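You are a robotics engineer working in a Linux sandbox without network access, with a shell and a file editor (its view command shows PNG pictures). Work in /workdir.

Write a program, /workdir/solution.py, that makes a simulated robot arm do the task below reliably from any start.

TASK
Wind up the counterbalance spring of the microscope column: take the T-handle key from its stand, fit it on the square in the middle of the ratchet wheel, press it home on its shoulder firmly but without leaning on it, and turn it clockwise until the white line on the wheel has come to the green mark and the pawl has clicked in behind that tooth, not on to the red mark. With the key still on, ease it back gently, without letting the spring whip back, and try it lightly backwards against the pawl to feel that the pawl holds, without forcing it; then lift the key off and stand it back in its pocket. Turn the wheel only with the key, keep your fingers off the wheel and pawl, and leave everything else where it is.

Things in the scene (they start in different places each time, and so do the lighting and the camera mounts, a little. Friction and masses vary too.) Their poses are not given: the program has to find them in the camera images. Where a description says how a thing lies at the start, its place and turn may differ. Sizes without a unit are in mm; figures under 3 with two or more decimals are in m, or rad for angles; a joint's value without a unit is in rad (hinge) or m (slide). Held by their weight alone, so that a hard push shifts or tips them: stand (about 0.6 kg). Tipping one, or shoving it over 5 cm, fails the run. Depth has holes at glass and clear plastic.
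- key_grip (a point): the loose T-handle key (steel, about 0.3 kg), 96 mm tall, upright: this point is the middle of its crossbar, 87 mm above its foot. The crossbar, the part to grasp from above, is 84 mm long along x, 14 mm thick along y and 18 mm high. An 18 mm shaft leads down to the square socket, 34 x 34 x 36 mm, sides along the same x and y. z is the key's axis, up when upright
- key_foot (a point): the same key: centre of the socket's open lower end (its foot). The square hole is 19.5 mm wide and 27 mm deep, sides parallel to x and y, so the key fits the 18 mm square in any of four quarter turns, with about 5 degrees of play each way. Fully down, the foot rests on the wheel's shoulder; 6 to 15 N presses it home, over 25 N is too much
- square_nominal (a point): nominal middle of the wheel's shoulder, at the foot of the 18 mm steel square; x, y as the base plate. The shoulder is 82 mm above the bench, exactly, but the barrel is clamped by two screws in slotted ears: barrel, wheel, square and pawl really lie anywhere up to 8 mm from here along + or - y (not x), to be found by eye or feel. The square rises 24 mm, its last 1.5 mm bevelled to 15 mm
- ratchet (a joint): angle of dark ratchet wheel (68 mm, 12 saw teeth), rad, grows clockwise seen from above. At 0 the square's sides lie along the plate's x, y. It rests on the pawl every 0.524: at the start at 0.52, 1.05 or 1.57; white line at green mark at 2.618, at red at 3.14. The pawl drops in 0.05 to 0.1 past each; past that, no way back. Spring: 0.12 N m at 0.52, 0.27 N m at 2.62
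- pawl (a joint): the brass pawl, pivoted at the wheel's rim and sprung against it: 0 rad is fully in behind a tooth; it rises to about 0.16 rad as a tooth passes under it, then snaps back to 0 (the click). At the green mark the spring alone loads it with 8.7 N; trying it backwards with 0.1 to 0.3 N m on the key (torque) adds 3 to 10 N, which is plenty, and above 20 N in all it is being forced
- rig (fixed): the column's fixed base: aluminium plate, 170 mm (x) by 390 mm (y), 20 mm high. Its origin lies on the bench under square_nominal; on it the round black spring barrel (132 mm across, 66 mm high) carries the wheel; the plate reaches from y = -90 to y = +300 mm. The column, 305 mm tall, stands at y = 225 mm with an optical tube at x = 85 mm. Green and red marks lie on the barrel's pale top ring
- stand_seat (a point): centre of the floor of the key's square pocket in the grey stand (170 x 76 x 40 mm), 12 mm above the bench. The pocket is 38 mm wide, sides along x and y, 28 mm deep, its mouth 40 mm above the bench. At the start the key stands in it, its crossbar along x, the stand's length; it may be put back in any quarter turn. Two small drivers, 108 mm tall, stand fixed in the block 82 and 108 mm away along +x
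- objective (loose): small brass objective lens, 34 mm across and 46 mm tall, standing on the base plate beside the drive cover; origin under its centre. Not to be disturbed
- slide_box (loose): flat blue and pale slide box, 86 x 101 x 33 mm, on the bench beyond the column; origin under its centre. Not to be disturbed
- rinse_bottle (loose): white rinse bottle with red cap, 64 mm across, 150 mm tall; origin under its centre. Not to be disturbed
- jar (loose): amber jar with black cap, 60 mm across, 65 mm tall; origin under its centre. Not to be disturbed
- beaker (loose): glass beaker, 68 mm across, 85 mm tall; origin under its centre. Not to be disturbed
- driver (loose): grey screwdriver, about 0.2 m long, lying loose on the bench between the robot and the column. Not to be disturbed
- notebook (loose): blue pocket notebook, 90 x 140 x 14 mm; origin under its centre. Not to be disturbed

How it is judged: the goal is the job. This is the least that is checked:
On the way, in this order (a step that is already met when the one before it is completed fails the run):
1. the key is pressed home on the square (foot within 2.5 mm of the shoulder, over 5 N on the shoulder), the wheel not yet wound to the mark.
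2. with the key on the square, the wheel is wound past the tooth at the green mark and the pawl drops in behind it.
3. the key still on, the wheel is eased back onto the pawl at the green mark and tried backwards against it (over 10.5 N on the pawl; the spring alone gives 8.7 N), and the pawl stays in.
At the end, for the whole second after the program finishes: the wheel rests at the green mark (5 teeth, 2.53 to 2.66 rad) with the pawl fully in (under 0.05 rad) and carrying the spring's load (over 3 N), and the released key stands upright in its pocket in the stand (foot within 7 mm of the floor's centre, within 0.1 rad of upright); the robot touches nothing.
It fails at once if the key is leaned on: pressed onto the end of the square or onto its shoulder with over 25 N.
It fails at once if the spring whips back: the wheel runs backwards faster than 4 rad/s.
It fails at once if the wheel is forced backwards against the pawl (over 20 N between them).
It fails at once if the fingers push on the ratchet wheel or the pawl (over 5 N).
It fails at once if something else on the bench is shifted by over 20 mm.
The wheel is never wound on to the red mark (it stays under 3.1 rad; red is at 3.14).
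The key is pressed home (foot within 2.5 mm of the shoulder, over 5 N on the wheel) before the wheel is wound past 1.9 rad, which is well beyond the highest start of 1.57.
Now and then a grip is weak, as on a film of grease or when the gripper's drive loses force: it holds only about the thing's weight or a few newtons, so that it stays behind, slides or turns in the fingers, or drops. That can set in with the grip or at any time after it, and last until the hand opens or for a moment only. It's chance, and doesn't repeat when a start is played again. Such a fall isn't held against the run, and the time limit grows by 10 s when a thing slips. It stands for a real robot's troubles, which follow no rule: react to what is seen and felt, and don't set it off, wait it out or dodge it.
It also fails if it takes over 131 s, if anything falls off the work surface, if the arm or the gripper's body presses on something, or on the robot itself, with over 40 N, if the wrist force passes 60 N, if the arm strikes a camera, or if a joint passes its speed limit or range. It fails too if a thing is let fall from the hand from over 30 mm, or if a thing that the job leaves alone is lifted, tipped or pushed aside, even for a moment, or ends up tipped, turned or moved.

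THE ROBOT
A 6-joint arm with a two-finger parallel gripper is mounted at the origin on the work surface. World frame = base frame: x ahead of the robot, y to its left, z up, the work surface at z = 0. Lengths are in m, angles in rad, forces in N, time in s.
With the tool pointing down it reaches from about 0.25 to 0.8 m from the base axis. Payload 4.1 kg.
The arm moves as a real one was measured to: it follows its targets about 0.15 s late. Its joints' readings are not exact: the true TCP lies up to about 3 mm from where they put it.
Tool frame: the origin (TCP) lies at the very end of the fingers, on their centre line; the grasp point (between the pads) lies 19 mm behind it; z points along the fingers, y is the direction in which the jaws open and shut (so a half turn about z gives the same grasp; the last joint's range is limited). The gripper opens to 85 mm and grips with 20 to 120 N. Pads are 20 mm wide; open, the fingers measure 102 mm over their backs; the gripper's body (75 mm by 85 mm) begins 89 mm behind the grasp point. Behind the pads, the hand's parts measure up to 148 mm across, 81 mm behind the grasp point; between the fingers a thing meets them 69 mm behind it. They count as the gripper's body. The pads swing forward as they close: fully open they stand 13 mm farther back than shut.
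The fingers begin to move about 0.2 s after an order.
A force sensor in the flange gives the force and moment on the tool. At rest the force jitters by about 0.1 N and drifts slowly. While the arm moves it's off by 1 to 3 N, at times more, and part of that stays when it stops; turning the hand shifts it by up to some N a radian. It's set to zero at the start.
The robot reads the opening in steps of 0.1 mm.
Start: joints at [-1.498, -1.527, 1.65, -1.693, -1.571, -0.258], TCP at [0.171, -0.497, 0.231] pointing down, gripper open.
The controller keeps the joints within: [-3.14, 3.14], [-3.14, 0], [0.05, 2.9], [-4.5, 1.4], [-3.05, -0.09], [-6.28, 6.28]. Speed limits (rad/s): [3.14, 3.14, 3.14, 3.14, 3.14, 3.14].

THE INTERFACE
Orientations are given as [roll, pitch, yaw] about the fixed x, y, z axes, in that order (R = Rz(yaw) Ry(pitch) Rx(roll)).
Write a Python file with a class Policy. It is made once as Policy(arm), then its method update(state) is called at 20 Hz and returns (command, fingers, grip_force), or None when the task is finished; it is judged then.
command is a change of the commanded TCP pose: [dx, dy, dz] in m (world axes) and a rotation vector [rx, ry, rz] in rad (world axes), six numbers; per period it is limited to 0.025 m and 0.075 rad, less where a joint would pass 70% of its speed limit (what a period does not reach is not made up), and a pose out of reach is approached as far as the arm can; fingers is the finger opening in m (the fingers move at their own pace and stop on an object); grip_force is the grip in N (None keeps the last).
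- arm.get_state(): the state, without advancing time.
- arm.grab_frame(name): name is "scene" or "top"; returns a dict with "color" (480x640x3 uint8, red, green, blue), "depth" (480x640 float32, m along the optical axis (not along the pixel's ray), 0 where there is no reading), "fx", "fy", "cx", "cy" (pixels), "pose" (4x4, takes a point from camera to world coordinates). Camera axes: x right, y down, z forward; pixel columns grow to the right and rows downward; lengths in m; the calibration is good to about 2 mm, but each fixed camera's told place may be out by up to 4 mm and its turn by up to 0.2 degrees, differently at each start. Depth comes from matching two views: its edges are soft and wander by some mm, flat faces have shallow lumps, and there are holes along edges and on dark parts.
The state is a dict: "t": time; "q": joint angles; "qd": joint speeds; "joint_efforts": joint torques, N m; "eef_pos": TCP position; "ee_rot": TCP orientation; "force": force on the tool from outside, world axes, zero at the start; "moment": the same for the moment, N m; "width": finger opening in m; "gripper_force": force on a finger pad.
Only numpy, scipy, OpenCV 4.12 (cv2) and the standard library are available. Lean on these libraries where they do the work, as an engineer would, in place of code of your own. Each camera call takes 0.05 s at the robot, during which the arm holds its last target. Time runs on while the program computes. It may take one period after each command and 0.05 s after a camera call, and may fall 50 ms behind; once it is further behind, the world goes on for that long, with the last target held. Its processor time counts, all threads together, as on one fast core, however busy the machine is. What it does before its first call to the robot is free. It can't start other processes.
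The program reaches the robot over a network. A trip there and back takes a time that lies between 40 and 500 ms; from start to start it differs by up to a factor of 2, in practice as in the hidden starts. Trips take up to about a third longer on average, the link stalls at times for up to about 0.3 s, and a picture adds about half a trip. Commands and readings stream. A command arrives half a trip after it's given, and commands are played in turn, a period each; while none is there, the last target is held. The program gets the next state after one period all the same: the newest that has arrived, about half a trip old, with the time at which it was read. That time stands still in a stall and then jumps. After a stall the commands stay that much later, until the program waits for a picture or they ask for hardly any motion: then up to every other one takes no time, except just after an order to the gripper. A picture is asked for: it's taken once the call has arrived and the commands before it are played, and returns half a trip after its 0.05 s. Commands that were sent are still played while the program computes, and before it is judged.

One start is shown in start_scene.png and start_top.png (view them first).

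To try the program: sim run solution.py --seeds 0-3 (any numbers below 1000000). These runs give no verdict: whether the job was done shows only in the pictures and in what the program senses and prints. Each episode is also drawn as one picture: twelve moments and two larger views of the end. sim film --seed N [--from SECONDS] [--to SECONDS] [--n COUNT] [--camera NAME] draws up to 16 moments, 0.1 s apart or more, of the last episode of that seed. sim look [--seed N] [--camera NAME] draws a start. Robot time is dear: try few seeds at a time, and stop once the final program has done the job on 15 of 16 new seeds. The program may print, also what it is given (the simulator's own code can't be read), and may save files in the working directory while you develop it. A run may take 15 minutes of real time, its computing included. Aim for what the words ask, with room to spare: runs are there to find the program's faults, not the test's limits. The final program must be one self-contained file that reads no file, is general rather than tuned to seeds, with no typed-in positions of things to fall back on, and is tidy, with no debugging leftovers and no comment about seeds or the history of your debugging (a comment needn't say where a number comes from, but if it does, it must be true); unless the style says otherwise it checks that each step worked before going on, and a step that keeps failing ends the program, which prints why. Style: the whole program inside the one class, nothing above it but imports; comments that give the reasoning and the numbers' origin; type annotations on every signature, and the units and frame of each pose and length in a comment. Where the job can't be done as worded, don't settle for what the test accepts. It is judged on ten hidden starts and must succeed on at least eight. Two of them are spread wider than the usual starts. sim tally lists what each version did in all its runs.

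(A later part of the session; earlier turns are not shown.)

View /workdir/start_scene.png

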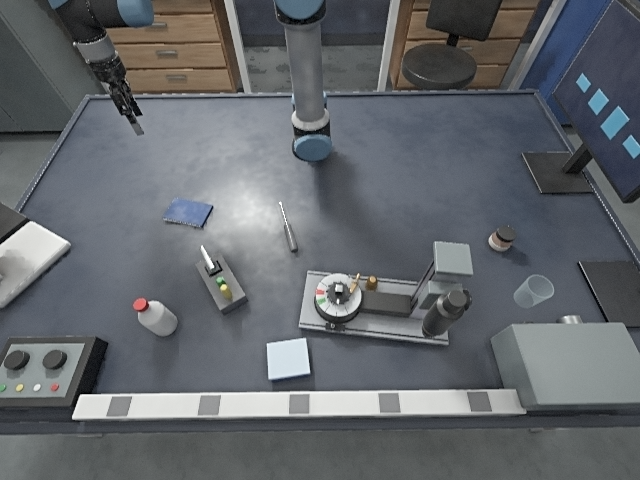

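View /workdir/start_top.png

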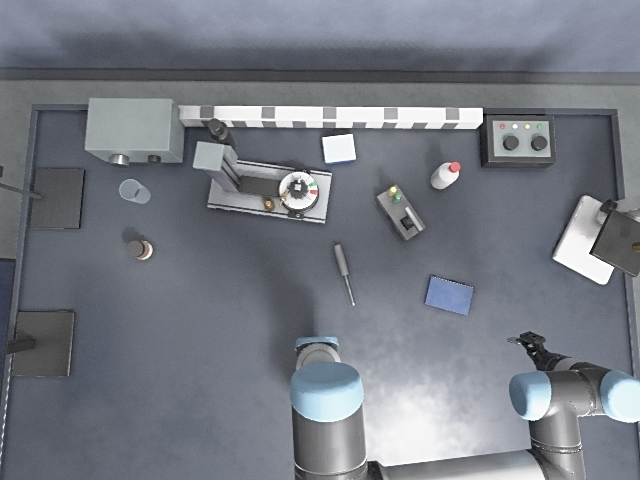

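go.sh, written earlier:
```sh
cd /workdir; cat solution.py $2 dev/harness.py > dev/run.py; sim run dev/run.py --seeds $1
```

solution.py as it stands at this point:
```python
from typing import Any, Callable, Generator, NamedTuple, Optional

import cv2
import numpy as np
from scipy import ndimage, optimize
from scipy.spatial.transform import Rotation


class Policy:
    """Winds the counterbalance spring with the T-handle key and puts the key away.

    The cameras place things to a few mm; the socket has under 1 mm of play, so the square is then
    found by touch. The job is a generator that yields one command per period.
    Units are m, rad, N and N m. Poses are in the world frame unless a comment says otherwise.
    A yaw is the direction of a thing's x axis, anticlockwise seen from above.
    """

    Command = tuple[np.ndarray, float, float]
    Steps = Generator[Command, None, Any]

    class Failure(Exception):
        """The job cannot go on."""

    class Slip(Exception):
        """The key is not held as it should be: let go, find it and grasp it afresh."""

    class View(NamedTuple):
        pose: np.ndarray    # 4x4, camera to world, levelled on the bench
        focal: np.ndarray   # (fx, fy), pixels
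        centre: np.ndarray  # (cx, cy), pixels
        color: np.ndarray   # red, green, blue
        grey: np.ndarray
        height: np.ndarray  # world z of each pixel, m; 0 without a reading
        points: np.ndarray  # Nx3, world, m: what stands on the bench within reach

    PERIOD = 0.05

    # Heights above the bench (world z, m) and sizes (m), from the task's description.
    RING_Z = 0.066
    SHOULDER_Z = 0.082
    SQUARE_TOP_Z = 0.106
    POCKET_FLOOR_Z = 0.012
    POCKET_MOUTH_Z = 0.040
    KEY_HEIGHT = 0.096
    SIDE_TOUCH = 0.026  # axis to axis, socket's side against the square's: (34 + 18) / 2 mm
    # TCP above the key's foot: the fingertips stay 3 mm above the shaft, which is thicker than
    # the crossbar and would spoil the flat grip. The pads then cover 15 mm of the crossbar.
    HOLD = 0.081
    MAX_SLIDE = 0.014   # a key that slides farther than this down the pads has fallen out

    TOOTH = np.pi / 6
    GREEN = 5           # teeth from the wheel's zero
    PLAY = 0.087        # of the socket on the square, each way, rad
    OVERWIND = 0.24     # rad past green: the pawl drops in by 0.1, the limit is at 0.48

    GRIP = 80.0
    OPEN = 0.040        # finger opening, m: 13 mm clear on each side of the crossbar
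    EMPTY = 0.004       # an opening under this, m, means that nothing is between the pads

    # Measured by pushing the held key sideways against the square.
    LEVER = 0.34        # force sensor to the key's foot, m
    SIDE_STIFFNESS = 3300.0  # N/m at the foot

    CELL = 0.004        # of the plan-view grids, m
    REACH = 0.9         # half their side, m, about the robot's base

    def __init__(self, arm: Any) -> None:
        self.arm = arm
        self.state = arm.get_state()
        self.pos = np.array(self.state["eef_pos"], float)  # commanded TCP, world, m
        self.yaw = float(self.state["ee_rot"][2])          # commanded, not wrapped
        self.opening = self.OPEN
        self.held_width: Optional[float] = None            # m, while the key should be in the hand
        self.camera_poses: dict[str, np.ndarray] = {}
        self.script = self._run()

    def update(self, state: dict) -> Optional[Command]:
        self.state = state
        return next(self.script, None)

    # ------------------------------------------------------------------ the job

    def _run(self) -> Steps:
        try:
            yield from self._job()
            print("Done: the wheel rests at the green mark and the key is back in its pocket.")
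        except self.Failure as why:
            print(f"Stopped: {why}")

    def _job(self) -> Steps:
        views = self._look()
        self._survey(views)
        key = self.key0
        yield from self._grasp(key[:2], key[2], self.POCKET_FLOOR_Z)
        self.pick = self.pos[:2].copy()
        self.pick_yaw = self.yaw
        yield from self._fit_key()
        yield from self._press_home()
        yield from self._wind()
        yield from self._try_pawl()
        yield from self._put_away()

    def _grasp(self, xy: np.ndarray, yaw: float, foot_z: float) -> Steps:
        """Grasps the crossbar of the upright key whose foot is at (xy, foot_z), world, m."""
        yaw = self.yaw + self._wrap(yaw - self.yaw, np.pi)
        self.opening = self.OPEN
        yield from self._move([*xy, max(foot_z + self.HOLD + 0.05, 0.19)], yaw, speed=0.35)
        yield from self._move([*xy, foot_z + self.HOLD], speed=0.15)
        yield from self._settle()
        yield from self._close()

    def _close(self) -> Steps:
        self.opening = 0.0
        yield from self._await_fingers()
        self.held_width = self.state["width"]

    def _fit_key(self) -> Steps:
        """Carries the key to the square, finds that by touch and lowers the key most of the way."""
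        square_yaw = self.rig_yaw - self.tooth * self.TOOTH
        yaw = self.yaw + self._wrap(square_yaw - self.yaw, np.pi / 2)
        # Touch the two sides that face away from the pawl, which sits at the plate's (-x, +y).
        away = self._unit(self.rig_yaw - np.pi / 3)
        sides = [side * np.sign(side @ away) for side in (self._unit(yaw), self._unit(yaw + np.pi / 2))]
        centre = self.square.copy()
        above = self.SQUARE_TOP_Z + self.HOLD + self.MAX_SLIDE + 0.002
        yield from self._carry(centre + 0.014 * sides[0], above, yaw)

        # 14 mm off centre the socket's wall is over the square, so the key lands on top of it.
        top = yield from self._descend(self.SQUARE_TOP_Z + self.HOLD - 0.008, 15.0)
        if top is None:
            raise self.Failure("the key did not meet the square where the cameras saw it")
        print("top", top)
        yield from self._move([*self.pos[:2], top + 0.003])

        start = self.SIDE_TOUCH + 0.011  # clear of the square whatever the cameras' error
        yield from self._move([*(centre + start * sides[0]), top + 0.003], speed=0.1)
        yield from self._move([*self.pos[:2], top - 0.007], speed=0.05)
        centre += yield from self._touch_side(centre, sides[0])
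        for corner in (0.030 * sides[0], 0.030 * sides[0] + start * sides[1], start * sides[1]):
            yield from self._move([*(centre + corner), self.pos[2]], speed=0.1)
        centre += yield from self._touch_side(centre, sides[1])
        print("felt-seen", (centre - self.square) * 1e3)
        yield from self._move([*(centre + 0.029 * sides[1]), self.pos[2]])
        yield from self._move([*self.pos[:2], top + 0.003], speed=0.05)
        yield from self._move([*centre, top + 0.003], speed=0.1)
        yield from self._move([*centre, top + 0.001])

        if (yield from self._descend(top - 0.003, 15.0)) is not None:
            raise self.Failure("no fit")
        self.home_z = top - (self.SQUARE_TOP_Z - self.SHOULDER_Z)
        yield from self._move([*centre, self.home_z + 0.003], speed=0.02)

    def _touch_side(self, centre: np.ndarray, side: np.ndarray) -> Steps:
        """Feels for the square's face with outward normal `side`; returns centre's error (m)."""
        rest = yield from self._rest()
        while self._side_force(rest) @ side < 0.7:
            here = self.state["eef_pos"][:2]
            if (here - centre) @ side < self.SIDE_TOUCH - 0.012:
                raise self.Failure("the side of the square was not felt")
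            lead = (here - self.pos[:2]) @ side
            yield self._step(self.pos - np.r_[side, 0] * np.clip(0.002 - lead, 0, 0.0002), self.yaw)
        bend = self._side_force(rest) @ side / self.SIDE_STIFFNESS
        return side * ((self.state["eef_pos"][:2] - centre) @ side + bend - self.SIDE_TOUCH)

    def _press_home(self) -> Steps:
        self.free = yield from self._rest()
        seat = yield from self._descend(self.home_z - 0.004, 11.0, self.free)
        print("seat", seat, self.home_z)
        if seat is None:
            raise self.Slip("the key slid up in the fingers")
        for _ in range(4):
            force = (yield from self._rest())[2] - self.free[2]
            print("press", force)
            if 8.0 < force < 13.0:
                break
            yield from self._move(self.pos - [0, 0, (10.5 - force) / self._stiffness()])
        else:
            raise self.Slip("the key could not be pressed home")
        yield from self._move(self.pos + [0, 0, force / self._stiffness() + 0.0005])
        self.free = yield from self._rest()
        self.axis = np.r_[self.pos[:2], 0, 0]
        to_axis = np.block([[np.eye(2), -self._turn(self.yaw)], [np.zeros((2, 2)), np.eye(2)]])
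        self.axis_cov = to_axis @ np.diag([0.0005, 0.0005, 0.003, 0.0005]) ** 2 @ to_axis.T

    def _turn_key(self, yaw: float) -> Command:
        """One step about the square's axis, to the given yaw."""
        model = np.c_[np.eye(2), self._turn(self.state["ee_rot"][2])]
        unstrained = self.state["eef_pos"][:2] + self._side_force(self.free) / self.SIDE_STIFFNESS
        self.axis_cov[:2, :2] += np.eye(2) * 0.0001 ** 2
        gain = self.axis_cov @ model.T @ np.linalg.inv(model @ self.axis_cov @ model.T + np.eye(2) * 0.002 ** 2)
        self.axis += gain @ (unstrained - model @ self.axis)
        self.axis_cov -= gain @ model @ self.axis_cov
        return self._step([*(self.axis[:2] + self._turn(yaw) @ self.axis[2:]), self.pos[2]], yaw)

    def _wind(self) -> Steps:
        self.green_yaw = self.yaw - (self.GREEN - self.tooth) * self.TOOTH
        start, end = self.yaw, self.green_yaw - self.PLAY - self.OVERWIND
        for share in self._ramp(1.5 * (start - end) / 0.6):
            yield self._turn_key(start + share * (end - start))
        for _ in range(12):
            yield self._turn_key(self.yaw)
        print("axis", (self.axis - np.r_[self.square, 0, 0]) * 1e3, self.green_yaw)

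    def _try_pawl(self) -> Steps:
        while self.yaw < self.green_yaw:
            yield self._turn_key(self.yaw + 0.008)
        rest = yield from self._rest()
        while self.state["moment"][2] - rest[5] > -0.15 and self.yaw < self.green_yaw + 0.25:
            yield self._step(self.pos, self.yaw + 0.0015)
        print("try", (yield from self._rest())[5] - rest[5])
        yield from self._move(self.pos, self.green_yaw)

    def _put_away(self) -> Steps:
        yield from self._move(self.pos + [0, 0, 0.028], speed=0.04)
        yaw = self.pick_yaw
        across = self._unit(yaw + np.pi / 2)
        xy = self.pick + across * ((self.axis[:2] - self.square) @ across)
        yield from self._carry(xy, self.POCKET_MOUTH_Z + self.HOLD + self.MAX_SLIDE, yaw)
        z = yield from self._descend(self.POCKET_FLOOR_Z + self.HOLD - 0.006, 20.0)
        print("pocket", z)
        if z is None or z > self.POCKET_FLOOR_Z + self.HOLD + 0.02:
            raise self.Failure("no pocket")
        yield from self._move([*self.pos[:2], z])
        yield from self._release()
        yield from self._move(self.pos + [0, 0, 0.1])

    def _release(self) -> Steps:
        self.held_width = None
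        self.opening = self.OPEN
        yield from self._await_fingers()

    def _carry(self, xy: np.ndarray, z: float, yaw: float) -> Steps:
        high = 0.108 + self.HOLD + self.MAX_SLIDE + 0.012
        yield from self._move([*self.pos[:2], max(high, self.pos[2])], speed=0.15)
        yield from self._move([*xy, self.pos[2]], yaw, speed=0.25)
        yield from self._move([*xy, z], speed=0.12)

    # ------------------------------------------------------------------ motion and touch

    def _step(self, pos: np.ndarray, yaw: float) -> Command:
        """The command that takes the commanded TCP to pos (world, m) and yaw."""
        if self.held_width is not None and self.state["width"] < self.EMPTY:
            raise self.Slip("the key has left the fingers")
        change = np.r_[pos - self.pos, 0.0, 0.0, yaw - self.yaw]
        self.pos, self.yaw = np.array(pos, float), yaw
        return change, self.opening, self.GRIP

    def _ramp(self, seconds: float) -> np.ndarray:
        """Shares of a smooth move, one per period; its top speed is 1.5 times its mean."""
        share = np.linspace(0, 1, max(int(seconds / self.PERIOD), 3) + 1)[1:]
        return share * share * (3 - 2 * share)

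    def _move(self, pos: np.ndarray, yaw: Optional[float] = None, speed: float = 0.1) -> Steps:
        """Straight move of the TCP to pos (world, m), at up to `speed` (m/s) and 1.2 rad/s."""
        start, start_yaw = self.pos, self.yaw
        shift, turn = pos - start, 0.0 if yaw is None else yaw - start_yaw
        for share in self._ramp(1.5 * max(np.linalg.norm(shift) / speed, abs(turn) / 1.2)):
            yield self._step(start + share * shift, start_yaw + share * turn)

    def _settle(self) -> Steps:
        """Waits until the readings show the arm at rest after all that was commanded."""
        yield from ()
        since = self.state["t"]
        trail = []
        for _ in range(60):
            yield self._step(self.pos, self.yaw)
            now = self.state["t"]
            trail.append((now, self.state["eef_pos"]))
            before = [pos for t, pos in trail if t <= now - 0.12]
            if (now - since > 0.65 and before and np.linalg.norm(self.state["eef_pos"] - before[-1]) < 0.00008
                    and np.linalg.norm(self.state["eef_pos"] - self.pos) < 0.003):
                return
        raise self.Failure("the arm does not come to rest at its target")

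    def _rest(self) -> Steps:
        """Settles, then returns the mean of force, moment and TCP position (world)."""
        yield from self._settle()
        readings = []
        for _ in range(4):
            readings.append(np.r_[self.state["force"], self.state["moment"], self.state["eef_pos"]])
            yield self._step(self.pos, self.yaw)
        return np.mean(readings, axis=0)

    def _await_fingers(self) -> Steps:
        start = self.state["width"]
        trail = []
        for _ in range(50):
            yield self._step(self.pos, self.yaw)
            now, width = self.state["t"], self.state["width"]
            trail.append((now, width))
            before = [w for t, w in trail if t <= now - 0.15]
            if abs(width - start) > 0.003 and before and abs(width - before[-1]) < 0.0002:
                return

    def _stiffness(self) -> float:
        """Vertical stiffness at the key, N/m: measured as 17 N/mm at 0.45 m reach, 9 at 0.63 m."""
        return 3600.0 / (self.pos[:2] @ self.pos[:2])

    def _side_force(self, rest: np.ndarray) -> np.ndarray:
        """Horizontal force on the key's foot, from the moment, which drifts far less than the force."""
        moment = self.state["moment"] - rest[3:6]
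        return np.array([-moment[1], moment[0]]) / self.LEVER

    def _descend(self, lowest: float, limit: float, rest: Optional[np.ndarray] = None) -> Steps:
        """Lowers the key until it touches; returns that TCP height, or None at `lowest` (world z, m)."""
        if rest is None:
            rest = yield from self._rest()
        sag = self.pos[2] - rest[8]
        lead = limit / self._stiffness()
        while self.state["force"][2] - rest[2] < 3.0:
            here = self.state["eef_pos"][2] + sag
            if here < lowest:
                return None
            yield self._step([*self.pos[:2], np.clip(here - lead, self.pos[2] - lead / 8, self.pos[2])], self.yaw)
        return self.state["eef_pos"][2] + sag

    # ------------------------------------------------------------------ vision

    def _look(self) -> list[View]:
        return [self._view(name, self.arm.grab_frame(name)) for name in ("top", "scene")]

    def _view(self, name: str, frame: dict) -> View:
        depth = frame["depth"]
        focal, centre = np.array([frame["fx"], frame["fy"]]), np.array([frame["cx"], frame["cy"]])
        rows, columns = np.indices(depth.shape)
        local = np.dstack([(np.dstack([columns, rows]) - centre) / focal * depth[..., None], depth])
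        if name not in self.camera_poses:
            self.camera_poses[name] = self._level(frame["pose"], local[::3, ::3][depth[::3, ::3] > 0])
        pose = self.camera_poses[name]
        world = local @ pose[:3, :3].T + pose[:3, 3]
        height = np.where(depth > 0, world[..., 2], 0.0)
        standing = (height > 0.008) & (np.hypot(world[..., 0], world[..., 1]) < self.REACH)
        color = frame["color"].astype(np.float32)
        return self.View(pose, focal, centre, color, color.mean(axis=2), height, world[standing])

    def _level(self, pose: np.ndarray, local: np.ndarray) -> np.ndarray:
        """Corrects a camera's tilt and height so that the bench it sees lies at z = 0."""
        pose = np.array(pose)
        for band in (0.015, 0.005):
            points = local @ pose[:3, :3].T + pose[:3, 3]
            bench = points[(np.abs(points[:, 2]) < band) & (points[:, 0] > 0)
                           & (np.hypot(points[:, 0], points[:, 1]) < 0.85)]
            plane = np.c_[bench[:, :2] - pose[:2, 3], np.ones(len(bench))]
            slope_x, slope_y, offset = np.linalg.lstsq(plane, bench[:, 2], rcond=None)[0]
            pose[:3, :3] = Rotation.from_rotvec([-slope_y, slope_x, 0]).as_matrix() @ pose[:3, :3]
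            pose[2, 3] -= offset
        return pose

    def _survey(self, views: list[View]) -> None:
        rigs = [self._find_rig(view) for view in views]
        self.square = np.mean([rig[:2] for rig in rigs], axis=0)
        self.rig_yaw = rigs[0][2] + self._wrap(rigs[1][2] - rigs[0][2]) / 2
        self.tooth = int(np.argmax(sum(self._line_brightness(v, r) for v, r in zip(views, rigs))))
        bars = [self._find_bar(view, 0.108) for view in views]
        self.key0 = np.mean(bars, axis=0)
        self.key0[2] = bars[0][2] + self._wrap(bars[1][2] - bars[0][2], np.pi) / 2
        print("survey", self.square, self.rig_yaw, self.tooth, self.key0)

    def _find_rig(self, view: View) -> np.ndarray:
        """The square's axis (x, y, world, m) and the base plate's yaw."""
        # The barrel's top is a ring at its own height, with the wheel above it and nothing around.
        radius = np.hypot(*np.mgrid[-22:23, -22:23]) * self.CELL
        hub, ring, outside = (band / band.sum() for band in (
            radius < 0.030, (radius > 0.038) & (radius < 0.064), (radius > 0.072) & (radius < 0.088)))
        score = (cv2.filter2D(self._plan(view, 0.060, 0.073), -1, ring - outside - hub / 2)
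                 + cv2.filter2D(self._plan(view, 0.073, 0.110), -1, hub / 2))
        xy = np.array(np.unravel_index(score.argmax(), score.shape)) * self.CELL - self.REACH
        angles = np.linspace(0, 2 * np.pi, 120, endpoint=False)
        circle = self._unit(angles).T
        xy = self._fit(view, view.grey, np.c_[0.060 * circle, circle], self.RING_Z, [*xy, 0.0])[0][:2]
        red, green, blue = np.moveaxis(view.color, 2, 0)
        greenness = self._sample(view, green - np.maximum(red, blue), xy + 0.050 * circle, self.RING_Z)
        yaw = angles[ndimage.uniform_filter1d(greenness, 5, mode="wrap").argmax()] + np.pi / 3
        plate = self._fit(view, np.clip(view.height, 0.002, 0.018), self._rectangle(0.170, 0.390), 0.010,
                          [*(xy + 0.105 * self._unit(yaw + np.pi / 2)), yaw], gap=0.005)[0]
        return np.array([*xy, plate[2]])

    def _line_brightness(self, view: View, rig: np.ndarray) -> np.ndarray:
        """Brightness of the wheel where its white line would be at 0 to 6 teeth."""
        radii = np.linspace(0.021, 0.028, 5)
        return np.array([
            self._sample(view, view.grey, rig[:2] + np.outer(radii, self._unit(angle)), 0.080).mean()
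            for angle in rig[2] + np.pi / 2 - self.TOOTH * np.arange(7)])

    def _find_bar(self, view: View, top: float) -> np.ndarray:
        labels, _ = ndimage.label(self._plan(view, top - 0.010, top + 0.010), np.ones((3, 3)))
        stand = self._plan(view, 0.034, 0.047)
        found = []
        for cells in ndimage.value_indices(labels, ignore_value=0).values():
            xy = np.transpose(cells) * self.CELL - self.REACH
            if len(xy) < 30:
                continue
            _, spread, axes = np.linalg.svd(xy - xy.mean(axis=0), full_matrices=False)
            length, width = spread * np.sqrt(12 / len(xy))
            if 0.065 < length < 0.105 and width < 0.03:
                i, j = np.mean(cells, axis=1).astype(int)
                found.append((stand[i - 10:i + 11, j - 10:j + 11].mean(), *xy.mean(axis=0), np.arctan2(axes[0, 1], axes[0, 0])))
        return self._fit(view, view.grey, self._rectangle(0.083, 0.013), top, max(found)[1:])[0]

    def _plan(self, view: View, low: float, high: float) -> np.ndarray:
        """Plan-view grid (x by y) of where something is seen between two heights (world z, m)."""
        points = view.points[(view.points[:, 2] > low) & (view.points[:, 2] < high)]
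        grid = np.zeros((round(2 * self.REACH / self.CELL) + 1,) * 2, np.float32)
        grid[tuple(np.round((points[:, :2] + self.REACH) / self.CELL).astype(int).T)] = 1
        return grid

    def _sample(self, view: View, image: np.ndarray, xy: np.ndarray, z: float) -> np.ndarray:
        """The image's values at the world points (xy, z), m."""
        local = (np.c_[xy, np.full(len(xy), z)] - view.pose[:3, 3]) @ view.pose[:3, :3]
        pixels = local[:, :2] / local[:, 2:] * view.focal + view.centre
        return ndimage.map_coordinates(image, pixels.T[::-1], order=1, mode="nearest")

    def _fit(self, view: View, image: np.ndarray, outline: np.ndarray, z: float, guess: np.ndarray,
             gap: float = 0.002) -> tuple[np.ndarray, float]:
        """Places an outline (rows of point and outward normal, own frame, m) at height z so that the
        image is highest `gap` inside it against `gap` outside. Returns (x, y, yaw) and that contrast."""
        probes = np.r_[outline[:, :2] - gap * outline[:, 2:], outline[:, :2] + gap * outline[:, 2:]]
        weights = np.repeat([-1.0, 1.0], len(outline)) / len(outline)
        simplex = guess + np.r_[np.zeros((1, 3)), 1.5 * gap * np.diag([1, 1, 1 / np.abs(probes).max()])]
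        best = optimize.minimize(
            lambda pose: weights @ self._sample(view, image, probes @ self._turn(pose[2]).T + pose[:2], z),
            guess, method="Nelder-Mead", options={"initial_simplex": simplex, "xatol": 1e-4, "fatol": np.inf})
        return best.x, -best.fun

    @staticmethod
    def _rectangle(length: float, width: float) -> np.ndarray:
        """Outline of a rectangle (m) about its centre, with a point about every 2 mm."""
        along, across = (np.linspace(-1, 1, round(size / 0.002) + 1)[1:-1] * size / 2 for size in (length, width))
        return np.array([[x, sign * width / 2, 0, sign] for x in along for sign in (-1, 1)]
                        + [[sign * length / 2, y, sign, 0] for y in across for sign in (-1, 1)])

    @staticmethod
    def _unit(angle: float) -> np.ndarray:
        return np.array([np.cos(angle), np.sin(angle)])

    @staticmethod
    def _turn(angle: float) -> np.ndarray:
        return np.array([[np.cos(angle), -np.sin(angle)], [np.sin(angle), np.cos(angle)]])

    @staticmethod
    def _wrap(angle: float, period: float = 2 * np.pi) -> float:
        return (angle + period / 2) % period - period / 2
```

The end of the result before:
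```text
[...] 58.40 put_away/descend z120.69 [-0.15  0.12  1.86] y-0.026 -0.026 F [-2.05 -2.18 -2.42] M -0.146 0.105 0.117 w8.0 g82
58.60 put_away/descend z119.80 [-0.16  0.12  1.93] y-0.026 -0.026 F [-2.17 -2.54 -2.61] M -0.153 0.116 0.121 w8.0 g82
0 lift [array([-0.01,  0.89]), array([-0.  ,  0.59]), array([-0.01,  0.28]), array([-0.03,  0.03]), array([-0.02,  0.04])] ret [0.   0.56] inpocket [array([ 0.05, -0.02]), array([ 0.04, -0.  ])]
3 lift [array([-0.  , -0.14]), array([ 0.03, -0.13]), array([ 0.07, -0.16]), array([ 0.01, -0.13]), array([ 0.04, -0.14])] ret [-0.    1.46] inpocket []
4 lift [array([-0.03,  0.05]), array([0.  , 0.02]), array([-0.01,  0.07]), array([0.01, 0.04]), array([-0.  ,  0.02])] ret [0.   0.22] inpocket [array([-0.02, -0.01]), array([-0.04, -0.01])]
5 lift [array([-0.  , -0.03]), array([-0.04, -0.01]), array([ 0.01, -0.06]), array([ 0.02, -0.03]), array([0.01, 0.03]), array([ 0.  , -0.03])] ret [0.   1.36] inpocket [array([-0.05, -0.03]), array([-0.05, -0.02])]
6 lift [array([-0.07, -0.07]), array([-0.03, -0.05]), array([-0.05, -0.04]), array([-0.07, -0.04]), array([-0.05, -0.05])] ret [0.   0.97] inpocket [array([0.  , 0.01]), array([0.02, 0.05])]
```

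```bash
cd /workdir; python3 - <<'E'
s=open('solution.py').read()
a=s.index('    def __init__(self, arm'); b=s.index('    # ------------------------------------------------------------------ vision')
s=s[:a]+'''    def __init__(self, arm: Any) -> None:
        self.arm = arm
        self.state = arm.get_state()
        self.pos = np.array(self.state["eef_pos"], float)  # commanded TCP, world, m
        self.yaw = float(self.state["ee_rot"][2])          # commanded, not wrapped
        self.home = self.pos.copy()                        # here the arm hides nothing from the cameras
        self.opening = self.OPEN
        self.held_width: Optional[float] = None            # opening (m) when the key was last grasped
        self.camera_poses: dict[str, np.ndarray] = {}

        self.background: list[Policy.View] = []  # the bench at the start
        self.square = np.zeros(2)       # the square's axis as the cameras see it, world, m
        self.rig_yaw = 0.0
        self.tooth = 0                  # where the wheel rests, in teeth from its zero
        self.pocket = np.zeros(3)       # x, y (world, m) and yaw of the key as it stood at the start
        self.tried = False              # the pawl has been felt to hold at the green mark
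        # The square's axis in the arm's own readings (world, m), then the TCP's offset from the
        # key's axis (hand's yaw frame, m). Both are learnt while turning.
        self.axis = np.zeros(4)
        self.axis_cov = np.zeros((4, 4))
        self.pocket_grip = True         # the key lies in the hand as it did when taken from the pocket
        self.free = np.zeros(9)         # readings with the key hanging free, as from _rest
        self.script = self._run()

    def update(self, state: dict) -> Optional[Command]:
        self.state = state
        return next(self.script, None)

    # ------------------------------------------------------------------ the job

    def _run(self) -> Steps:
        try:
            yield from self._job()
            print("Done: the wheel rests at the green mark and the key is back in its pocket.")
        except self.Failure as why:
            print(f"Stopped: {why}.")

    def _job(self) -> Steps:
        """Takes up the job from wherever the key is seen, until the cameras show it finished."""
        self._survey()
        key = np.array([*self.pocket[:2], self.POCKET_FLOOR_Z, self.pocket[2]])
        for _ in range(5):
            try:
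                yield from self._work(key)
            except self.Slip as why:
                print(f"{self.state['t']:.1f} s: {why}; looking for the key.")
            yield from self._release()
            yield from self._move([*self.pos[:2], max(self.pos[2] + 0.04, self.home[2])], speed=0.2)
            yield from self._move(self.home, speed=0.35)
            yield from self._settle()
            views = self._look()
            key = self._find_key(views)
            if self._on_square(key):
                self.tooth = self._tooth_under(key[3])
            else:
                self.tooth = self._read_wheel(views)
            if self.tooth > self.GREEN:
                raise self.Failure("the wheel is past the green mark")
            self.tried = self.tried and self.tooth == self.GREEN
            if self.tried and self._in_pocket(key):
                return
        raise self.Failure("five attempts did not finish the job")

    def _work(self, key: np.ndarray) -> Steps:
        """Does what is left, from the upright key: its foot's x, y, z (world, m) and its yaw."""
        on_square = self._on_square(key)
        self.pocket_grip = self._in_pocket(key)
        if self.pocket_grip:
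            self.pocket = key[[0, 1, 3]]
        yield from self._grasp(key)
        if not self.tried:
            if not on_square:
                yield from self._fit_key()
            yield from self._press_home()
            green_yaw = yield from self._wind()
            yield from self._try_pawl(green_yaw)
            self.tried, on_square = True, True
        if on_square:
            yield from self._lift_off()
        yield from self._put_away()

    def _on_square(self, key: np.ndarray) -> bool:
        return np.linalg.norm(key[:2] - self.square) < 0.008 and abs(key[2] - self.SHOULDER_Z) < 0.008

    def _in_pocket(self, key: np.ndarray) -> bool:
        return np.linalg.norm(key[:2] - self.pocket[:2]) < 0.015 and abs(key[2] - self.POCKET_FLOOR_Z) < 0.006

    def _square_yaw(self, tooth: int, near: float) -> float:
        """Of the four yaws at which the key fits with the wheel at `tooth`, the one closest to `near`."""
        return near + self._wrap(self.rig_yaw - tooth * self.TOOTH - near, np.pi / 2)

    def _tooth_under(self, key_yaw: float) -> int:
        """The key hides the white line, but its yaw tells the tooth last reckoned from its neighbours."""
        return min(range(self.tooth - 1, self.tooth + 2), key=lambda n: abs(self._square_yaw(n, key_yaw) - key_yaw))

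    # ------------------------------------------------------------------ holding the key

    def _grasp(self, key: np.ndarray) -> Steps:
        """Grasps the crossbar of the upright key (foot's x, y, z, world, m, and yaw)."""
        yaw = self._wrap(key[3], np.pi)  # leaves the last joint room for the whole winding
        self.opening = self.OPEN
        yield from self._move([*key[:2], max(key[2] + self.HOLD + 0.05, 0.19)], yaw, speed=0.35)
        yield from self._move([*key[:2], key[2] + self.HOLD], speed=0.15)
        yield from self._close()

    def _close(self) -> Steps:
        yield from self._settle()
        for _ in range(3):
            self.opening = 0.0
            yield from self._await_fingers()
            if not self.EMPTY < self.state["width"] < self.ASKEW:
                raise self.Slip("the fingers did not close on the crossbar")
            if self._firm():
                self.held_width = self.state["width"]
                return
            yield from self._release()
        raise self.Failure("the gripper does not reach its force")

    def _release(self) -> Steps:
        self.held_width = None
        if self.opening != self.OPEN:
            self.opening = self.OPEN
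            yield from self._await_fingers()

    def _firm(self) -> bool:
        return self.state["gripper_force"] > 0.8 * self.GRIP

    def _hang(self) -> float:
        """How far the key's foot is below the TCP, m; the most it can be if the grip is weak.

        The pads sink in more as they cover less of the crossbar: measured, the opening falls by
        0.16 mm for each mm that the key slides down.
        """
        slide = (self.held_width - self.state["width"]) / 0.16 if self._firm() else self.MAX_SLIDE
        return self.HOLD + float(np.clip(slide, 0.0, self.MAX_SLIDE))

    def _renew_grip(self) -> Steps:
        """With the key down on the square, grips it again if it has slid or is held weakly."""
        if self._hang() > self.HOLD + 0.004:
            print(f"{self.state['t']:.1f} s: the grip has given; gripping again.")
            yield from self._release()
            yield from self._move([*self.pos[:2], self.SHOULDER_Z + self.HOLD])
            yield from self._close()

    def _carry(self, xy: np.ndarray, foot_z: float, yaw: float) -> Steps:
        """Takes the key over whatever stands in the way, to hang with its foot at (xy, foot_z), world, m."""
        points = self.background[0].points
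        path = xy - self.pos[:2]
        along = np.clip((points[:, :2] - self.pos[:2]) @ path / max(path @ path, 1e-6), 0, 1)
        near = np.linalg.norm(points[:, :2] - self.pos[:2] - np.outer(along, path), axis=1) < 0.05
        # The square is the least to clear; what is above 0.17 m is the arm or the column, off the path.
        tallest = points[near & (points[:, 2] < 0.17), 2].max(initial=self.SQUARE_TOP_Z)
        high = tallest + self.HOLD + self.MAX_SLIDE + 0.004
        yield from self._move([*self.pos[:2], max(high, self.pos[2])], speed=0.15)
        yield from self._move([*xy, self.pos[2]], yaw, speed=0.25)
        yield from self._move([*xy, min(foot_z + self._hang() + 0.006, self.pos[2])], speed=0.12)
        yield from self._move([*xy, foot_z + self._hang()], speed=0.02)

    # ------------------------------------------------------------------ fitting the key

    def _fit_key(self) -> Steps:
        """Carries the key to the square and lowers it to 3 mm above the shoulder."""
        # The least turn from the grasp lets the cameras' and the arm's errors cancel best.
        yaw = self._square_yaw(self.tooth, self.yaw)
        centre = self.square
        yield from self._carry(centre, self.SQUARE_TOP_Z + 0.004, yaw)
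        for _ in range(3):
            self.free = yield from self._rest()
            top = yield from self._descend(self.SQUARE_TOP_Z - 0.004, 14.0, self.free)
            if top is None:
                break
            centre = yield from self._feel_for_square(centre, top)
        else:
            raise self.Failure("the key does not go onto the square")
        strain = self._side_force(self.free) / self.SIDE_STIFFNESS
        yield from self._move([*(centre + strain), self.SHOULDER_Z + self._hang() + 0.003], speed=0.02)

    def _feel_for_square(self, centre: np.ndarray, top: float) -> Steps:
        """Touches two sides of the square with the outside of the socket, and ends above its axis.

        centre is the best guess so far and top the TCP's height with the key on the square's end.
        Returns the TCP's x, y at which the key fits. All are in the world frame, m.
        """
        # The two sides that face away from the pawl, which sits towards the plate's (-x, +y).
        away = self._unit(self.rig_yaw - np.pi / 3)
        first, second = (side * np.copysign(1, side @ away) for side in self._turn(self.yaw).T)
        clear = self.SIDE_TOUCH + 0.010  # more than the cameras and the arm can be out
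        above, beside = top + 0.004, top - 0.007
        yield from self._move([*centre, above])
        yield from self._move([*(centre + clear * first), above])
        yield from self._move([*self.pos[:2], beside], speed=0.05)
        centre = yield from self._touch_side(centre, first)
        for corner in (0.030 * first, 0.030 * first + clear * second, clear * second):
            yield from self._move([*(centre + corner), beside])
        centre = yield from self._touch_side(centre, second)
        yield from self._move([*(centre + 0.029 * second), beside])
        yield from self._move([*self.pos[:2], above], speed=0.05)
        yield from self._move([*centre, above])
        print("DBG felt-seen", (centre - self.square) * 1e3, top)
        return centre

    def _touch_side(self, centre: np.ndarray, side: np.ndarray) -> Steps:
        """Feels for the square's face with outward normal `side`; returns centre corrected (world, m)."""
        rest = yield from self._rest()
        for _ in self._periods(10.0, "the side of the square was not felt"):
            here, force = self.state["eef_pos"][:2], self._side_force(rest) @ side
            if force > 0.7:
                return centre + side * ((here - centre) @ side + force / self.SIDE_STIFFNESS - self.SIDE_TOUCH)
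            if (here - centre) @ side < self.SIDE_TOUCH - 0.012:
                raise self.Failure("the square is not where the cameras saw it")
            # The target leads the reading by 2 mm at most, which is under 7 N however late that is.
            lead = (here - self.pos[:2]) @ side
            yield self._step(self.pos - np.r_[side, 0] * np.clip(0.002 - lead, 0, 0.0002), self.yaw)

    def _press_home(self) -> Steps:
        """Presses the key on the shoulder with about 10 N, then takes the weight off again."""
        yield from self._renew_grip()
        yield from self._move([*self.pos[:2], max(self.pos[2], self.SHOULDER_Z + self._hang() + 0.002)])
        rest = yield from self._rest()
        seat = yield from self._descend(self.SHOULDER_Z - 0.004, 10.5, rest)
        if seat is None or seat - self._hang() > self.SHOULDER_Z + 0.0035:
            raise self.Slip("the key did not meet the shoulder where it should")
        for _ in range(4):
            force = (yield from self._rest())[2] - rest[2]
            print("DBG press", force, seat, self._hang())
            if 8.0 < force < 13.0:
                break
            yield from self._move(self.pos - [0, 0, (10.5 - force) / self._stiffness()])
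        else:
            raise self.Slip("the key could not be pressed home")
        yield from self._move(self.pos + [0, 0, force / self._stiffness() + 0.0004])

    # ------------------------------------------------------------------ winding

    def _wind(self) -> Steps:
        """Winds past the green tooth and eases back onto the pawl.

        Returns the hand's yaw in the middle of the socket's play with the wheel at the green mark.
        """
        self.free = yield from self._rest()
        # At first the key may sit 3 mm off along its crossbar; across it the pads centre it.
        self.axis = np.r_[self.pos[:2], 0.0, 0.0]
        spread = np.block([[np.eye(2), -self._turn(self.yaw)], [np.zeros((2, 2)), np.eye(2)]])
        self.axis_cov = spread @ np.diag([0.0005, 0.0005, 0.003, 0.0005]) ** 2 @ spread.T

        first_tooth, start = self.tooth, self.yaw
        zero_yaw = self._square_yaw(self.tooth, self.yaw) + self.tooth * self.TOOTH
        green_yaw = zero_yaw - self.GREEN * self.TOOTH
        end = green_yaw - self.PLAY - self.OVERWIND
        for share in self._ramp(1.5 * (start - end) / 0.6):
            if self.state["width"] > self.ASKEW:
                break
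            # The last tooth that the pawl has dropped in behind, 0.1 rad after it at the latest.
            self.tooth = max(first_tooth, int((zero_yaw - self._read_yaw() - self.PLAY - 0.1) / self.TOOTH))
            yield self._turn_key(start + share * (end - start))
        else:
            self.tooth = self.GREEN
        for _ in range(14):  # until the readings have caught up
            yield self._turn_key(self.yaw)
        print("DBG axis", (self.axis - np.r_[self.square, 0, 0]) * 1e3)

        unloaded = yield from self._ease_back(zero_yaw)
        print("DBG unloaded", unloaded - green_yaw)
        if abs(unloaded + self.PLAY - green_yaw) > 0.12 or self.state["width"] > self.ASKEW:
            raise self.Slip("the pawl did not take the load at the green mark")
        return unloaded + self.PLAY

    def _ease_back(self, zero_yaw: float) -> Steps:
        """Turns back slowly until the pawl takes the spring's load; returns the yaw at which it did.

        zero_yaw is the hand's yaw for the wheel's zero. The torque reading drifts as the hand
        turns, so the sign of the pawl is a sudden fall, by over half the spring's torque.
        """
        lowest = max(self.tooth - 1, 1)
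        trail = []
        for _ in self._periods(12.0, "the wheel could not be eased back"):
            yaw, torque = self._read_yaw(), self.state["moment"][2]
            trail.append((yaw, torque))
            before = np.median([m for y, m in trail if y > yaw - 0.09][:5])
            spring = np.interp(zero_yaw - yaw, [0.52, 2.62], [0.12, 0.27])
            if before - torque > 0.6 * spring or yaw > zero_yaw - lowest * self.TOOTH - self.PLAY:
                return yaw
            # The target leads by at most half of the play, so the key cannot run into the pawl.
            yield self._turn_key(float(np.clip(yaw + self.PLAY, self.yaw, self.yaw + 0.008)))

    def _try_pawl(self, middle: float) -> Steps:
        """Turns the key backwards with about 0.2 N m; `middle` is the yaw in the middle of the play."""
        for share in np.linspace(self.yaw, middle + 0.02, 6):
            yield self._turn_key(share)
        rest = yield from self._rest()
        for _ in self._periods(10.0, "the pawl was not felt"):
            if rest[5] - self.state["moment"][2] > 0.10:
                break
            if self._read_yaw() > middle + self.PLAY + 0.15:
                yield from self._move(self.pos, middle)
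                raise self.Slip("the key met no resistance backwards")
            # A lead of 0.02 rad is 0.16 N m more at most.
            yield self._step(self.pos, float(np.clip(self._read_yaw() + 0.02, self.yaw, self.yaw + 0.002)))
        for _ in range(4):
            torque = rest[5] - (yield from self._rest())[5]
            print("DBG try", torque, self.yaw - middle)
            if torque > 0.14:
                break
            yield self._step(self.pos, self.yaw + (0.19 - torque) / self.TWIST_STIFFNESS)
        yield from self._move(self.pos, middle)
        if torque <= 0.14:
            raise self.Slip("the backward torque did not hold")

    def _turn_key(self, yaw: float) -> Command:
        """One step to the given yaw, about the square's axis rather than the hand's.

        A Kalman filter learns both axes from where the TCP would have to be for no side force.
        """
        model = np.c_[np.eye(2), self._turn(self._read_yaw())]
        unstrained = self.state["eef_pos"][:2] + self._side_force(self.free) / self.SIDE_STIFFNESS
        self.axis_cov[:2, :2] += np.eye(2) * 0.0001 ** 2
        gain = self.axis_cov @ model.T @ np.linalg.inv(model @ self.axis_cov @ model.T + np.eye(2) * 0.002 ** 2)
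        self.axis += gain @ (unstrained - model @ self.axis)
        self.axis_cov -= gain @ model @ self.axis_cov
        return self._step([*(self.axis[:2] + self._turn(yaw) @ self.axis[2:]), self.pos[2]], yaw)

    # ------------------------------------------------------------------ putting the key away

    def _lift_off(self) -> Steps:
        yield from self._renew_grip()
        rest = yield from self._rest()
        start = self.pos
        for share in self._ramp(1.2):
            if rest[2] - self.state["force"][2] > 20.0:
                yield from self._move(start, speed=0.05)
                raise self.Slip("the key binds on the square")
            yield self._step(start + [0, 0, 0.028 * share], self.yaw)

    def _put_away(self) -> Steps:
        """Stands the key in its pocket, feeling for that if the key lands on the rim.

        The pocket leaves 2 mm each way. A grid holds how likely each offset of it is (stand's
        frame, m); each miss rules a patch out, and each try covers the likeliest patch left.
        """
        yaw = self._wrap(self.pocket[2], np.pi)
        axes = self._turn(yaw)
        offsets = np.moveaxis(np.mgrid[-20:21, -20:21], 0, -1) * 0.0005
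        # With the grip it was taken in, the key goes back exactly along its crossbar.
        spread = np.array([0.001, 0.002] if self.pocket_grip else [0.0025, 0.002])
        chance = (1 + np.sum((offsets / spread) ** 2, axis=2) / 4) ** -3
        offset = np.zeros(2)
        yield from self._carry(self.pocket[:2], self.POCKET_MOUTH_Z + 0.004, yaw)
        for _ in range(12):
            rest = yield from self._rest()
            rim = yield from self._descend(self.POCKET_MOUTH_Z - 0.004, 14.0, rest)
            if rim is None:
                break
            # The rim is met on the side away from the pocket; the wrench tells that side roughly.
            load = (yield from self._rest()) - rest
            touch = (np.array([-load[4], load[3]]) - self.LEVER * load[:2]) @ axes
            chance *= np.where((offsets - offset) @ touch < 0, 1.0, 0.25)
            chance[np.abs(offsets - offset).max(axis=2) < 0.0016] = 0.0
            offset = offsets.reshape(-1, 2)[ndimage.uniform_filter(chance, 7, mode="constant").argmax()]
            print("DBG rim", rim, touch / load[2] * 1e3, offset * 1e3)
            yield from self._move([*self.pos[:2], rim + 0.0015])
            yield from self._move([*(self.pocket[:2] + axes @ offset), rim + 0.0015])
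        else:
            raise self.Failure("the key does not go into its pocket")
        yield from self._set_down(self.POCKET_FLOOR_Z)

    def _set_down(self, floor: float) -> Steps:
        """Lowers the key until it stands on a surface at about `floor` (world z, m)."""
        yield from self._move([*self.pos[:2], floor + self._hang() + 0.003], speed=0.03)
        seat = yield from self._descend(floor - 0.005, 14.0, (yield from self._rest()))
        print("DBG floor", seat)
        if seat is None:
            raise self.Slip("the key was not felt to stand")
        yield from self._move([*self.pos[:2], seat])

    # ------------------------------------------------------------------ motion and touch

    def _step(self, pos: np.ndarray, yaw: float) -> Command:
        """The command that takes the commanded TCP to pos (world, m) and yaw."""
        if self.held_width is not None and self.state["width"] < self.EMPTY:
            raise self.Slip("the key has left the fingers")
        change = np.r_[pos - self.pos, 0.0, 0.0, yaw - self.yaw]
        self.pos, self.yaw = np.array(pos, float), yaw
        return change, self.opening, self.GRIP

    def _periods(self, seconds: float, complaint: str) -> Generator[int, None, None]:
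        """Counts the periods of a loop that must end within `seconds`."""
        yield from range(round(seconds / self.PERIOD))
        raise self.Failure(complaint)

    def _ramp(self, seconds: float) -> np.ndarray:
        """Shares of a smooth move, one per period; its top speed is 1.5 times its mean."""
        share = np.linspace(0, 1, max(int(seconds / self.PERIOD) + 1, 3) + 1)[1:]
        return share * share * (3 - 2 * share)

    def _move(self, pos: np.ndarray, yaw: Optional[float] = None, speed: float = 0.1) -> Steps:
        """Straight move of the TCP to pos (world, m), at up to `speed` (m/s)."""
        start, start_yaw = self.pos, self.yaw
        shift, turn = pos - start, 0.0 if yaw is None else yaw - start_yaw
        # The last joint turns by the yaw and against the base's swing; it must stay under 2.2 rad/s.
        swing = abs(np.arctan2(pos[1], pos[0]) - np.arctan2(start[1], start[0]))
        seconds = max(np.linalg.norm(shift) / speed, abs(turn) / 1.2, (abs(turn) + swing) / 1.6)
        for share in self._ramp(1.5 * seconds):
            yield self._step(start + share * shift, start_yaw + share * turn)

    def _settle(self) -> Steps:
        """Waits until the readings show the arm at rest after all that was commanded."""
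        since = self.state["t"]
        trail = []
        for _ in self._periods(4.0, "the arm does not come to rest at its target"):
            yield self._step(self.pos, self.yaw)
            now, here = self.state["t"], self.state["eef_pos"]
            trail.append((now, here))
            before = [pos for t, pos in trail if t <= now - 0.12]
            # 0.65 s is the longest trip plus the arm's lag.
            if (now - since > 0.65 and before and np.linalg.norm(here - before[-1]) < 0.00008
                    and np.linalg.norm(here - self.pos) < 0.004):
                return

    def _rest(self) -> Steps:
        """Settles, then returns the mean force, moment and TCP position (world) as nine numbers."""
        yield from self._settle()
        readings = []
        for _ in range(4):
            readings.append(np.r_[self.state["force"], self.state["moment"], self.state["eef_pos"]])
            yield self._step(self.pos, self.yaw)
        return np.mean(readings, axis=0)

    def _await_fingers(self) -> Steps:
        """Waits until the fingers have moved and stopped again."""
        start = self.state["width"]
        trail = []
        for _ in range(50):
            yield self._step(self.pos, self.yaw)
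            now, width = self.state["t"], self.state["width"]
            trail.append((now, width))
            before = [w for t, w in trail if t <= now - 0.15]
            if abs(width - start) > 0.003 and before and abs(width - before[-1]) < 0.0002:
                return

    def _read_yaw(self) -> float:
        """The hand's yaw as last read, unwrapped like the commanded one."""
        return self.yaw + self._wrap(self.state["ee_rot"][2] - self.yaw)

    def _stiffness(self) -> float:
        """Vertical stiffness at the key, N/m: measured as 17 N/mm at 0.45 m reach and 9 at 0.63 m."""
        return 3600.0 / (self.pos[:2] @ self.pos[:2])

    def _side_force(self, rest: np.ndarray) -> np.ndarray:
        """Horizontal force on the key's foot (world), from the moment, which drifts far less."""
        moment = self.state["moment"] - rest[3:6]
        return np.array([-moment[1], moment[0]]) / self.LEVER

    def _descend(self, foot_z: float, limit: float, rest: np.ndarray) -> Steps:
        """Lowers the key until it touches and returns the TCP's height there (world z, m), or None
        once the foot is down to foot_z. `rest` is from _rest, with the key hanging free.

        The readings come half a second late, so a force threshold alone would overshoot. The target
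        is kept only so far below the reading as gives `limit` newtons, even if the link stalls.
        """
        sag = self.pos[2] - rest[8]
        lead = limit / self._stiffness()
        for _ in self._periods(20.0, "the key neither goes down nor is felt to touch"):
            here = self.state["eef_pos"][2] + sag
            if self.state["force"][2] - rest[2] > 3.5:
                return here
            if here < foot_z + (self._hang() if self._firm() else self.HOLD):
                return None
            yield self._step([*self.pos[:2], np.clip(here - lead, self.pos[2] - lead / 8, self.pos[2])], self.yaw)

'''+s[b:]
a=s.index('    def _survey('); b=s.index('    def _find_rig(')
s=s[:a]+'''    def _survey(self) -> None:
        """Finds the rig, the wheel's tooth and the key; averaging the two cameras halves their errors."""
        self.background = self._look()
        self.rigs = [self._find_rig(view) for view in self.background]
        rig = self._agree(self.rigs, 2 * np.pi, "the rig")
        self.square, self.rig_yaw = rig[:2], rig[2]
        self.tooth = self._read_wheel(self.background)
        if not 1 <= self.tooth <= 3:
            raise self.Failure("the wheel's white line is not at a starting tooth")
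        top = self.POCKET_FLOOR_Z + self.KEY_HEIGHT
        self.pocket = self._agree([self._find_bar(view, top) for view in self.background], np.pi, "the key")
        print("DBG survey", self.square, self.rig_yaw, self.tooth, self.pocket)

    def _agree(self, poses: list[Optional[np.ndarray]], period: float, what: str) -> np.ndarray:
        """Mean of the cameras' (x, y, yaw) of a thing, world, m; its yaw repeats after `period`."""
        seen = np.array([pose for pose in poses if pose is not None])
        if len(seen) == 0:
            raise self.Failure(f"{what} was not found")
        seen[:, 2] = seen[0, 2] + self._wrap(seen[:, 2] - seen[0, 2], period)
        if np.ptp(seen[:, :2], axis=0).max() > 0.02 or np.ptp(seen[:, 2]) > 0.15:
            raise self.Failure(f"the cameras disagree about {what}")
        return seen.mean(axis=0)

    def _read_wheel(self, views: list[View]) -> int:
        """The tooth (0 to 6) at which the white line points."""
        return int(np.argmax(sum(self._line_brightness(view, rig) for view, rig in zip(views, self.rigs))))

    def _find_key(self, views: list[View]) -> np.ndarray:
        """The upright key's foot (x, y, z, world, m) and its yaw."""
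        for foot_z, xy in ((self.POCKET_FLOOR_Z, self.pocket[:2]), (self.SHOULDER_Z, self.square)):
            bars = [self._find_bar(view, foot_z + self.KEY_HEIGHT, xy) for view in views]
            if any(bar is not None for bar in bars):
                x, y, yaw = self._agree(bars, np.pi, "the key")
                return np.array([x, y, foot_z, yaw])
        raise self.Failure("the key is lost")

'''+s[b:]
s=s.replace("def _find_bar(self, view: View, top: float) -> np.ndarray:","def _find_bar(self, view: View, top: float, near: Optional[np.ndarray] = None) -> Optional[np.ndarray]:")
s=s.replace("if 0.065 < length < 0.105 and width < 0.03:","if 0.065 < length < 0.105 and width < 0.03 and (near is None or np.linalg.norm(xy.mean(axis=0) - near) < 0.02):")
s=s.replace("        return self._fit(view, view.grey, self._rectangle(0.083","        if not found:\n            return None\n        return self._fit(view, view.grey, self._rectangle(0.083")
s=s.replace("nothing is between the pads\n","nothing is between the pads\n    ASKEW = 0.018       # and one over this that the 14 mm crossbar has turned between them\n")
s=s.replace("N/m at the foot\n","N/m at the foot\n    TWIST_STIFFNESS = 8.0    # N m/rad of the held key against the pawl\n")
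open('solution.py','w').write(s)
E
sh dev/go.sh 5-5; sh dev/go.sh 8-14 | grep -v drawn
```

```text
seed 5: ran (67.05 s, 0.08 s of it while the program computed)
  peaks (forces smoothed over 0.04 s; joint_speed as a share of its limit): {'wrist_N': 13.62, 'joint_speed': 0.31}
  printed:
    /workdir/dev/logs/l007.pkl
    DBG survey [0.704822   0.11670454] 6.155751781089625 2 [ 0.56941033 -0.33636805 -0.02558194]
    DBG felt-seen [0.08169649 1.52555614] 0.18643560866356573
    DBG press 11.650347724158685 0.16400896600344234 0.081
    DBG axis [ 0.3626599   1.49267239 -0.33019858  0.12911667]
    DBG unloaded -0.08976098851443193
    DBG try 0.2672258054626394 0.14844395959315038
    DBG floor 0.09380254441255718
    Done: the wheel rests at the green mark and the key is back in its pocket.
seed 5 drawn, picture: /workdir/pics/film_22_5.png
1 run
seed 8: ran (71.48 s, 0.08 s of it while the program computed)
  peaks (forces smoothed over 0.04 s; joint_speed as a share of its limit): {'wrist_N': 12.71, 'joint_speed': 0.49}
  printed:
    /workdir/dev/logs/l009.pkl
    DBG survey [0.60416149 0.061922  ] 6.45425626349085 2 [ 0.45942164 -0.28214911 -0.1717163 ]
    DBG felt-seen [-1.57288835  1.18812466] 0.18663030664355842
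    DBG press 10.793527847432816 0.16400305479253963 0.081
    DBG axis [-1.80988561  1.3426817   0.13065972  0.09500309]
    DBG unloaded -0.08211306871449553
    DBG try 0.23107567967597015 0.1431679854413681
    DBG floor 0.0937196425292972
    Done: the wheel rests at the green mark and the key is back in its pocket.
seed 9: ran (67.78 s, 0.08 s of it while the program computed)
  peaks (forces smoothed over 0.04 s; joint_speed as a share of its limit): {'wrist_N': 10.31, 'joint_speed': 0.45}
  printed:
    /workdir/dev/logs/l011.pkl
    DBG survey [0.67107337 0.07706687] 6.44944992197756 2 [ 0.49392321 -0.32422226 -0.69421184]
    DBG felt-seen [-1.04877185  0.53098192] 0.18615213390609733
    DBG press 10.311606750811608 0.1639629153425383 0.081
    DBG axis [ 0.1925286   0.10188182 -1.59467145 -0.1807696 ]
    DBG unloaded -0.0820107160725847
    DBG try 0.22021794585474613 0.1429319945673022
    DBG floor 0.09368996013746383
    Done: the wheel rests at the green mark and the key is back in its pocket.
seed 10: ran (70.88 s, 0.09 s of it while the program computed)
  peaks (forces smoothed over 0.04 s; joint_speed as a share of its limit): {'wrist_N': 12.73, 'joint_speed': 0.42}
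  printed:
    /workdir/dev/logs/l010.pkl
    DBG survey [ 0.65342035 -0.03203514] 6.0703323229543775 2 [ 0.56987583 -0.33947432 -0.0269303 ]
    DBG felt-seen [-1.12595202  0.69085215] 0.1857335511100702
    DBG press 11.39467335117378 0.16361709817229064 0.081
    DBG axis [-0.46091637  2.29205522 -1.64240215 -0.41129877]
    DBG unloaded -0.08664951110820196
    DBG try 0.23477328010395526 0.14560001490750318
    DBG floor 0.09369526188240883
    Done: the wheel rests at the green mark and the key is back in its pocket.
seed 11: ran (60.08 s, 0.09 s of it while the program computed)
  peaks (forces smoothed over 0.04 s; joint_speed as a share of its limit): {'wrist_N': 12.22, 'joint_speed': 0.38}
  printed:
    /workdir/dev/logs/l008.pkl
    DBG survey [0.44664965 0.05288986] 6.00015042055179 2 [ 0.44641051 -0.39157505  0.05804335]
    DBG press 8.423954086777297 0.16341121602053973 0.081
    DBG axis [ 1.48251545  1.31201614 -2.41892796 -0.09979284]
    DBG unloaded -0.08501167750330052
    DBG try 0.2214779916371284 0.14173998995584114
    DBG floor 0.09381270457791294
    Done: the wheel rests at the green mark and the key is back in its pocket.
seed 12: ran (68.02 s, 0.1 s of it while the program computed)
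  peaks (forces smoothed over 0.04 s; joint_speed as a share of its limit): {'wrist_N': 11.95, 'joint_speed': 0.41}
  printed:
    /workdir/dev/logs/l012.pkl
    DBG survey [0.53960328 0.19282066] 6.087577354046395 3 [ 0.6409148  -0.20550101  0.30268333]
    DBG felt-seen [-0.89830982  0.91450686] 0.18589449671151073
    DBG press 10.271282427014272 0.16352771821335585 0.081
    DBG axis [ 0.91229717  0.24060885 -1.57883142  0.27290245]
    DBG unloaded -0.08192264745862143
    DBG try 0.24911418180002426 0.14177592145498874
    DBG floor 0.09384892677651513
    Done: the wheel rests at the green mark and the key is back in its pocket.
seed 13: ran (59.11 s, 0.09 s of it while the program computed)
  peaks (forces smoothed over 0.04 s; joint_speed as a share of its limit): {'wrist_N': 10.15, 'joint_speed': 0.44}
  printed:
    /workdir/dev/logs/l013.pkl
    DBG survey [ 0.69138658 -0.00194922] 6.140036568781491 1 [ 0.48432388 -0.31481637  0.32746358]
    DBG press 10.46919747468888 0.16405228020385484 0.081
    DBG axis [ 2.11811185  0.19619205 -0.95122107  0.59512423]
    DBG unloaded -0.08558980180647491
    DBG try 0.221662959908925 0.14368390427233568
    DBG floor 0.09364712452451952
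    Done: the wheel rests at the green mark and the key is back in its pocket.
seed 14: ran (57.98 s, 0.06 s of it while the program computed)
  peaks (forces smoothed over 0.04 s; joint_speed as a share of its limit): {'wrist_N': 13.84, 'joint_speed': 0.48}
  printed:
    /workdir/dev/logs/l014.pkl
    DBG survey [0.69881159 0.13538284] 6.502432314376267 2 [ 0.60103678 -0.20675901 -0.36287254]
    DBG press 11.504744968060384 0.1641943151265767 0.081
    DBG axis [ 2.7444624  -1.6737378  -3.40534494  0.04805467]
    DBG unloaded -0.08560111221855493
    DBG try 0.22372301151876092 0.1393999178710179
    DBG floor 0.09389717224730028
    Done: the wheel rests at the green mark and the key is back in its pocket.
7 run
```

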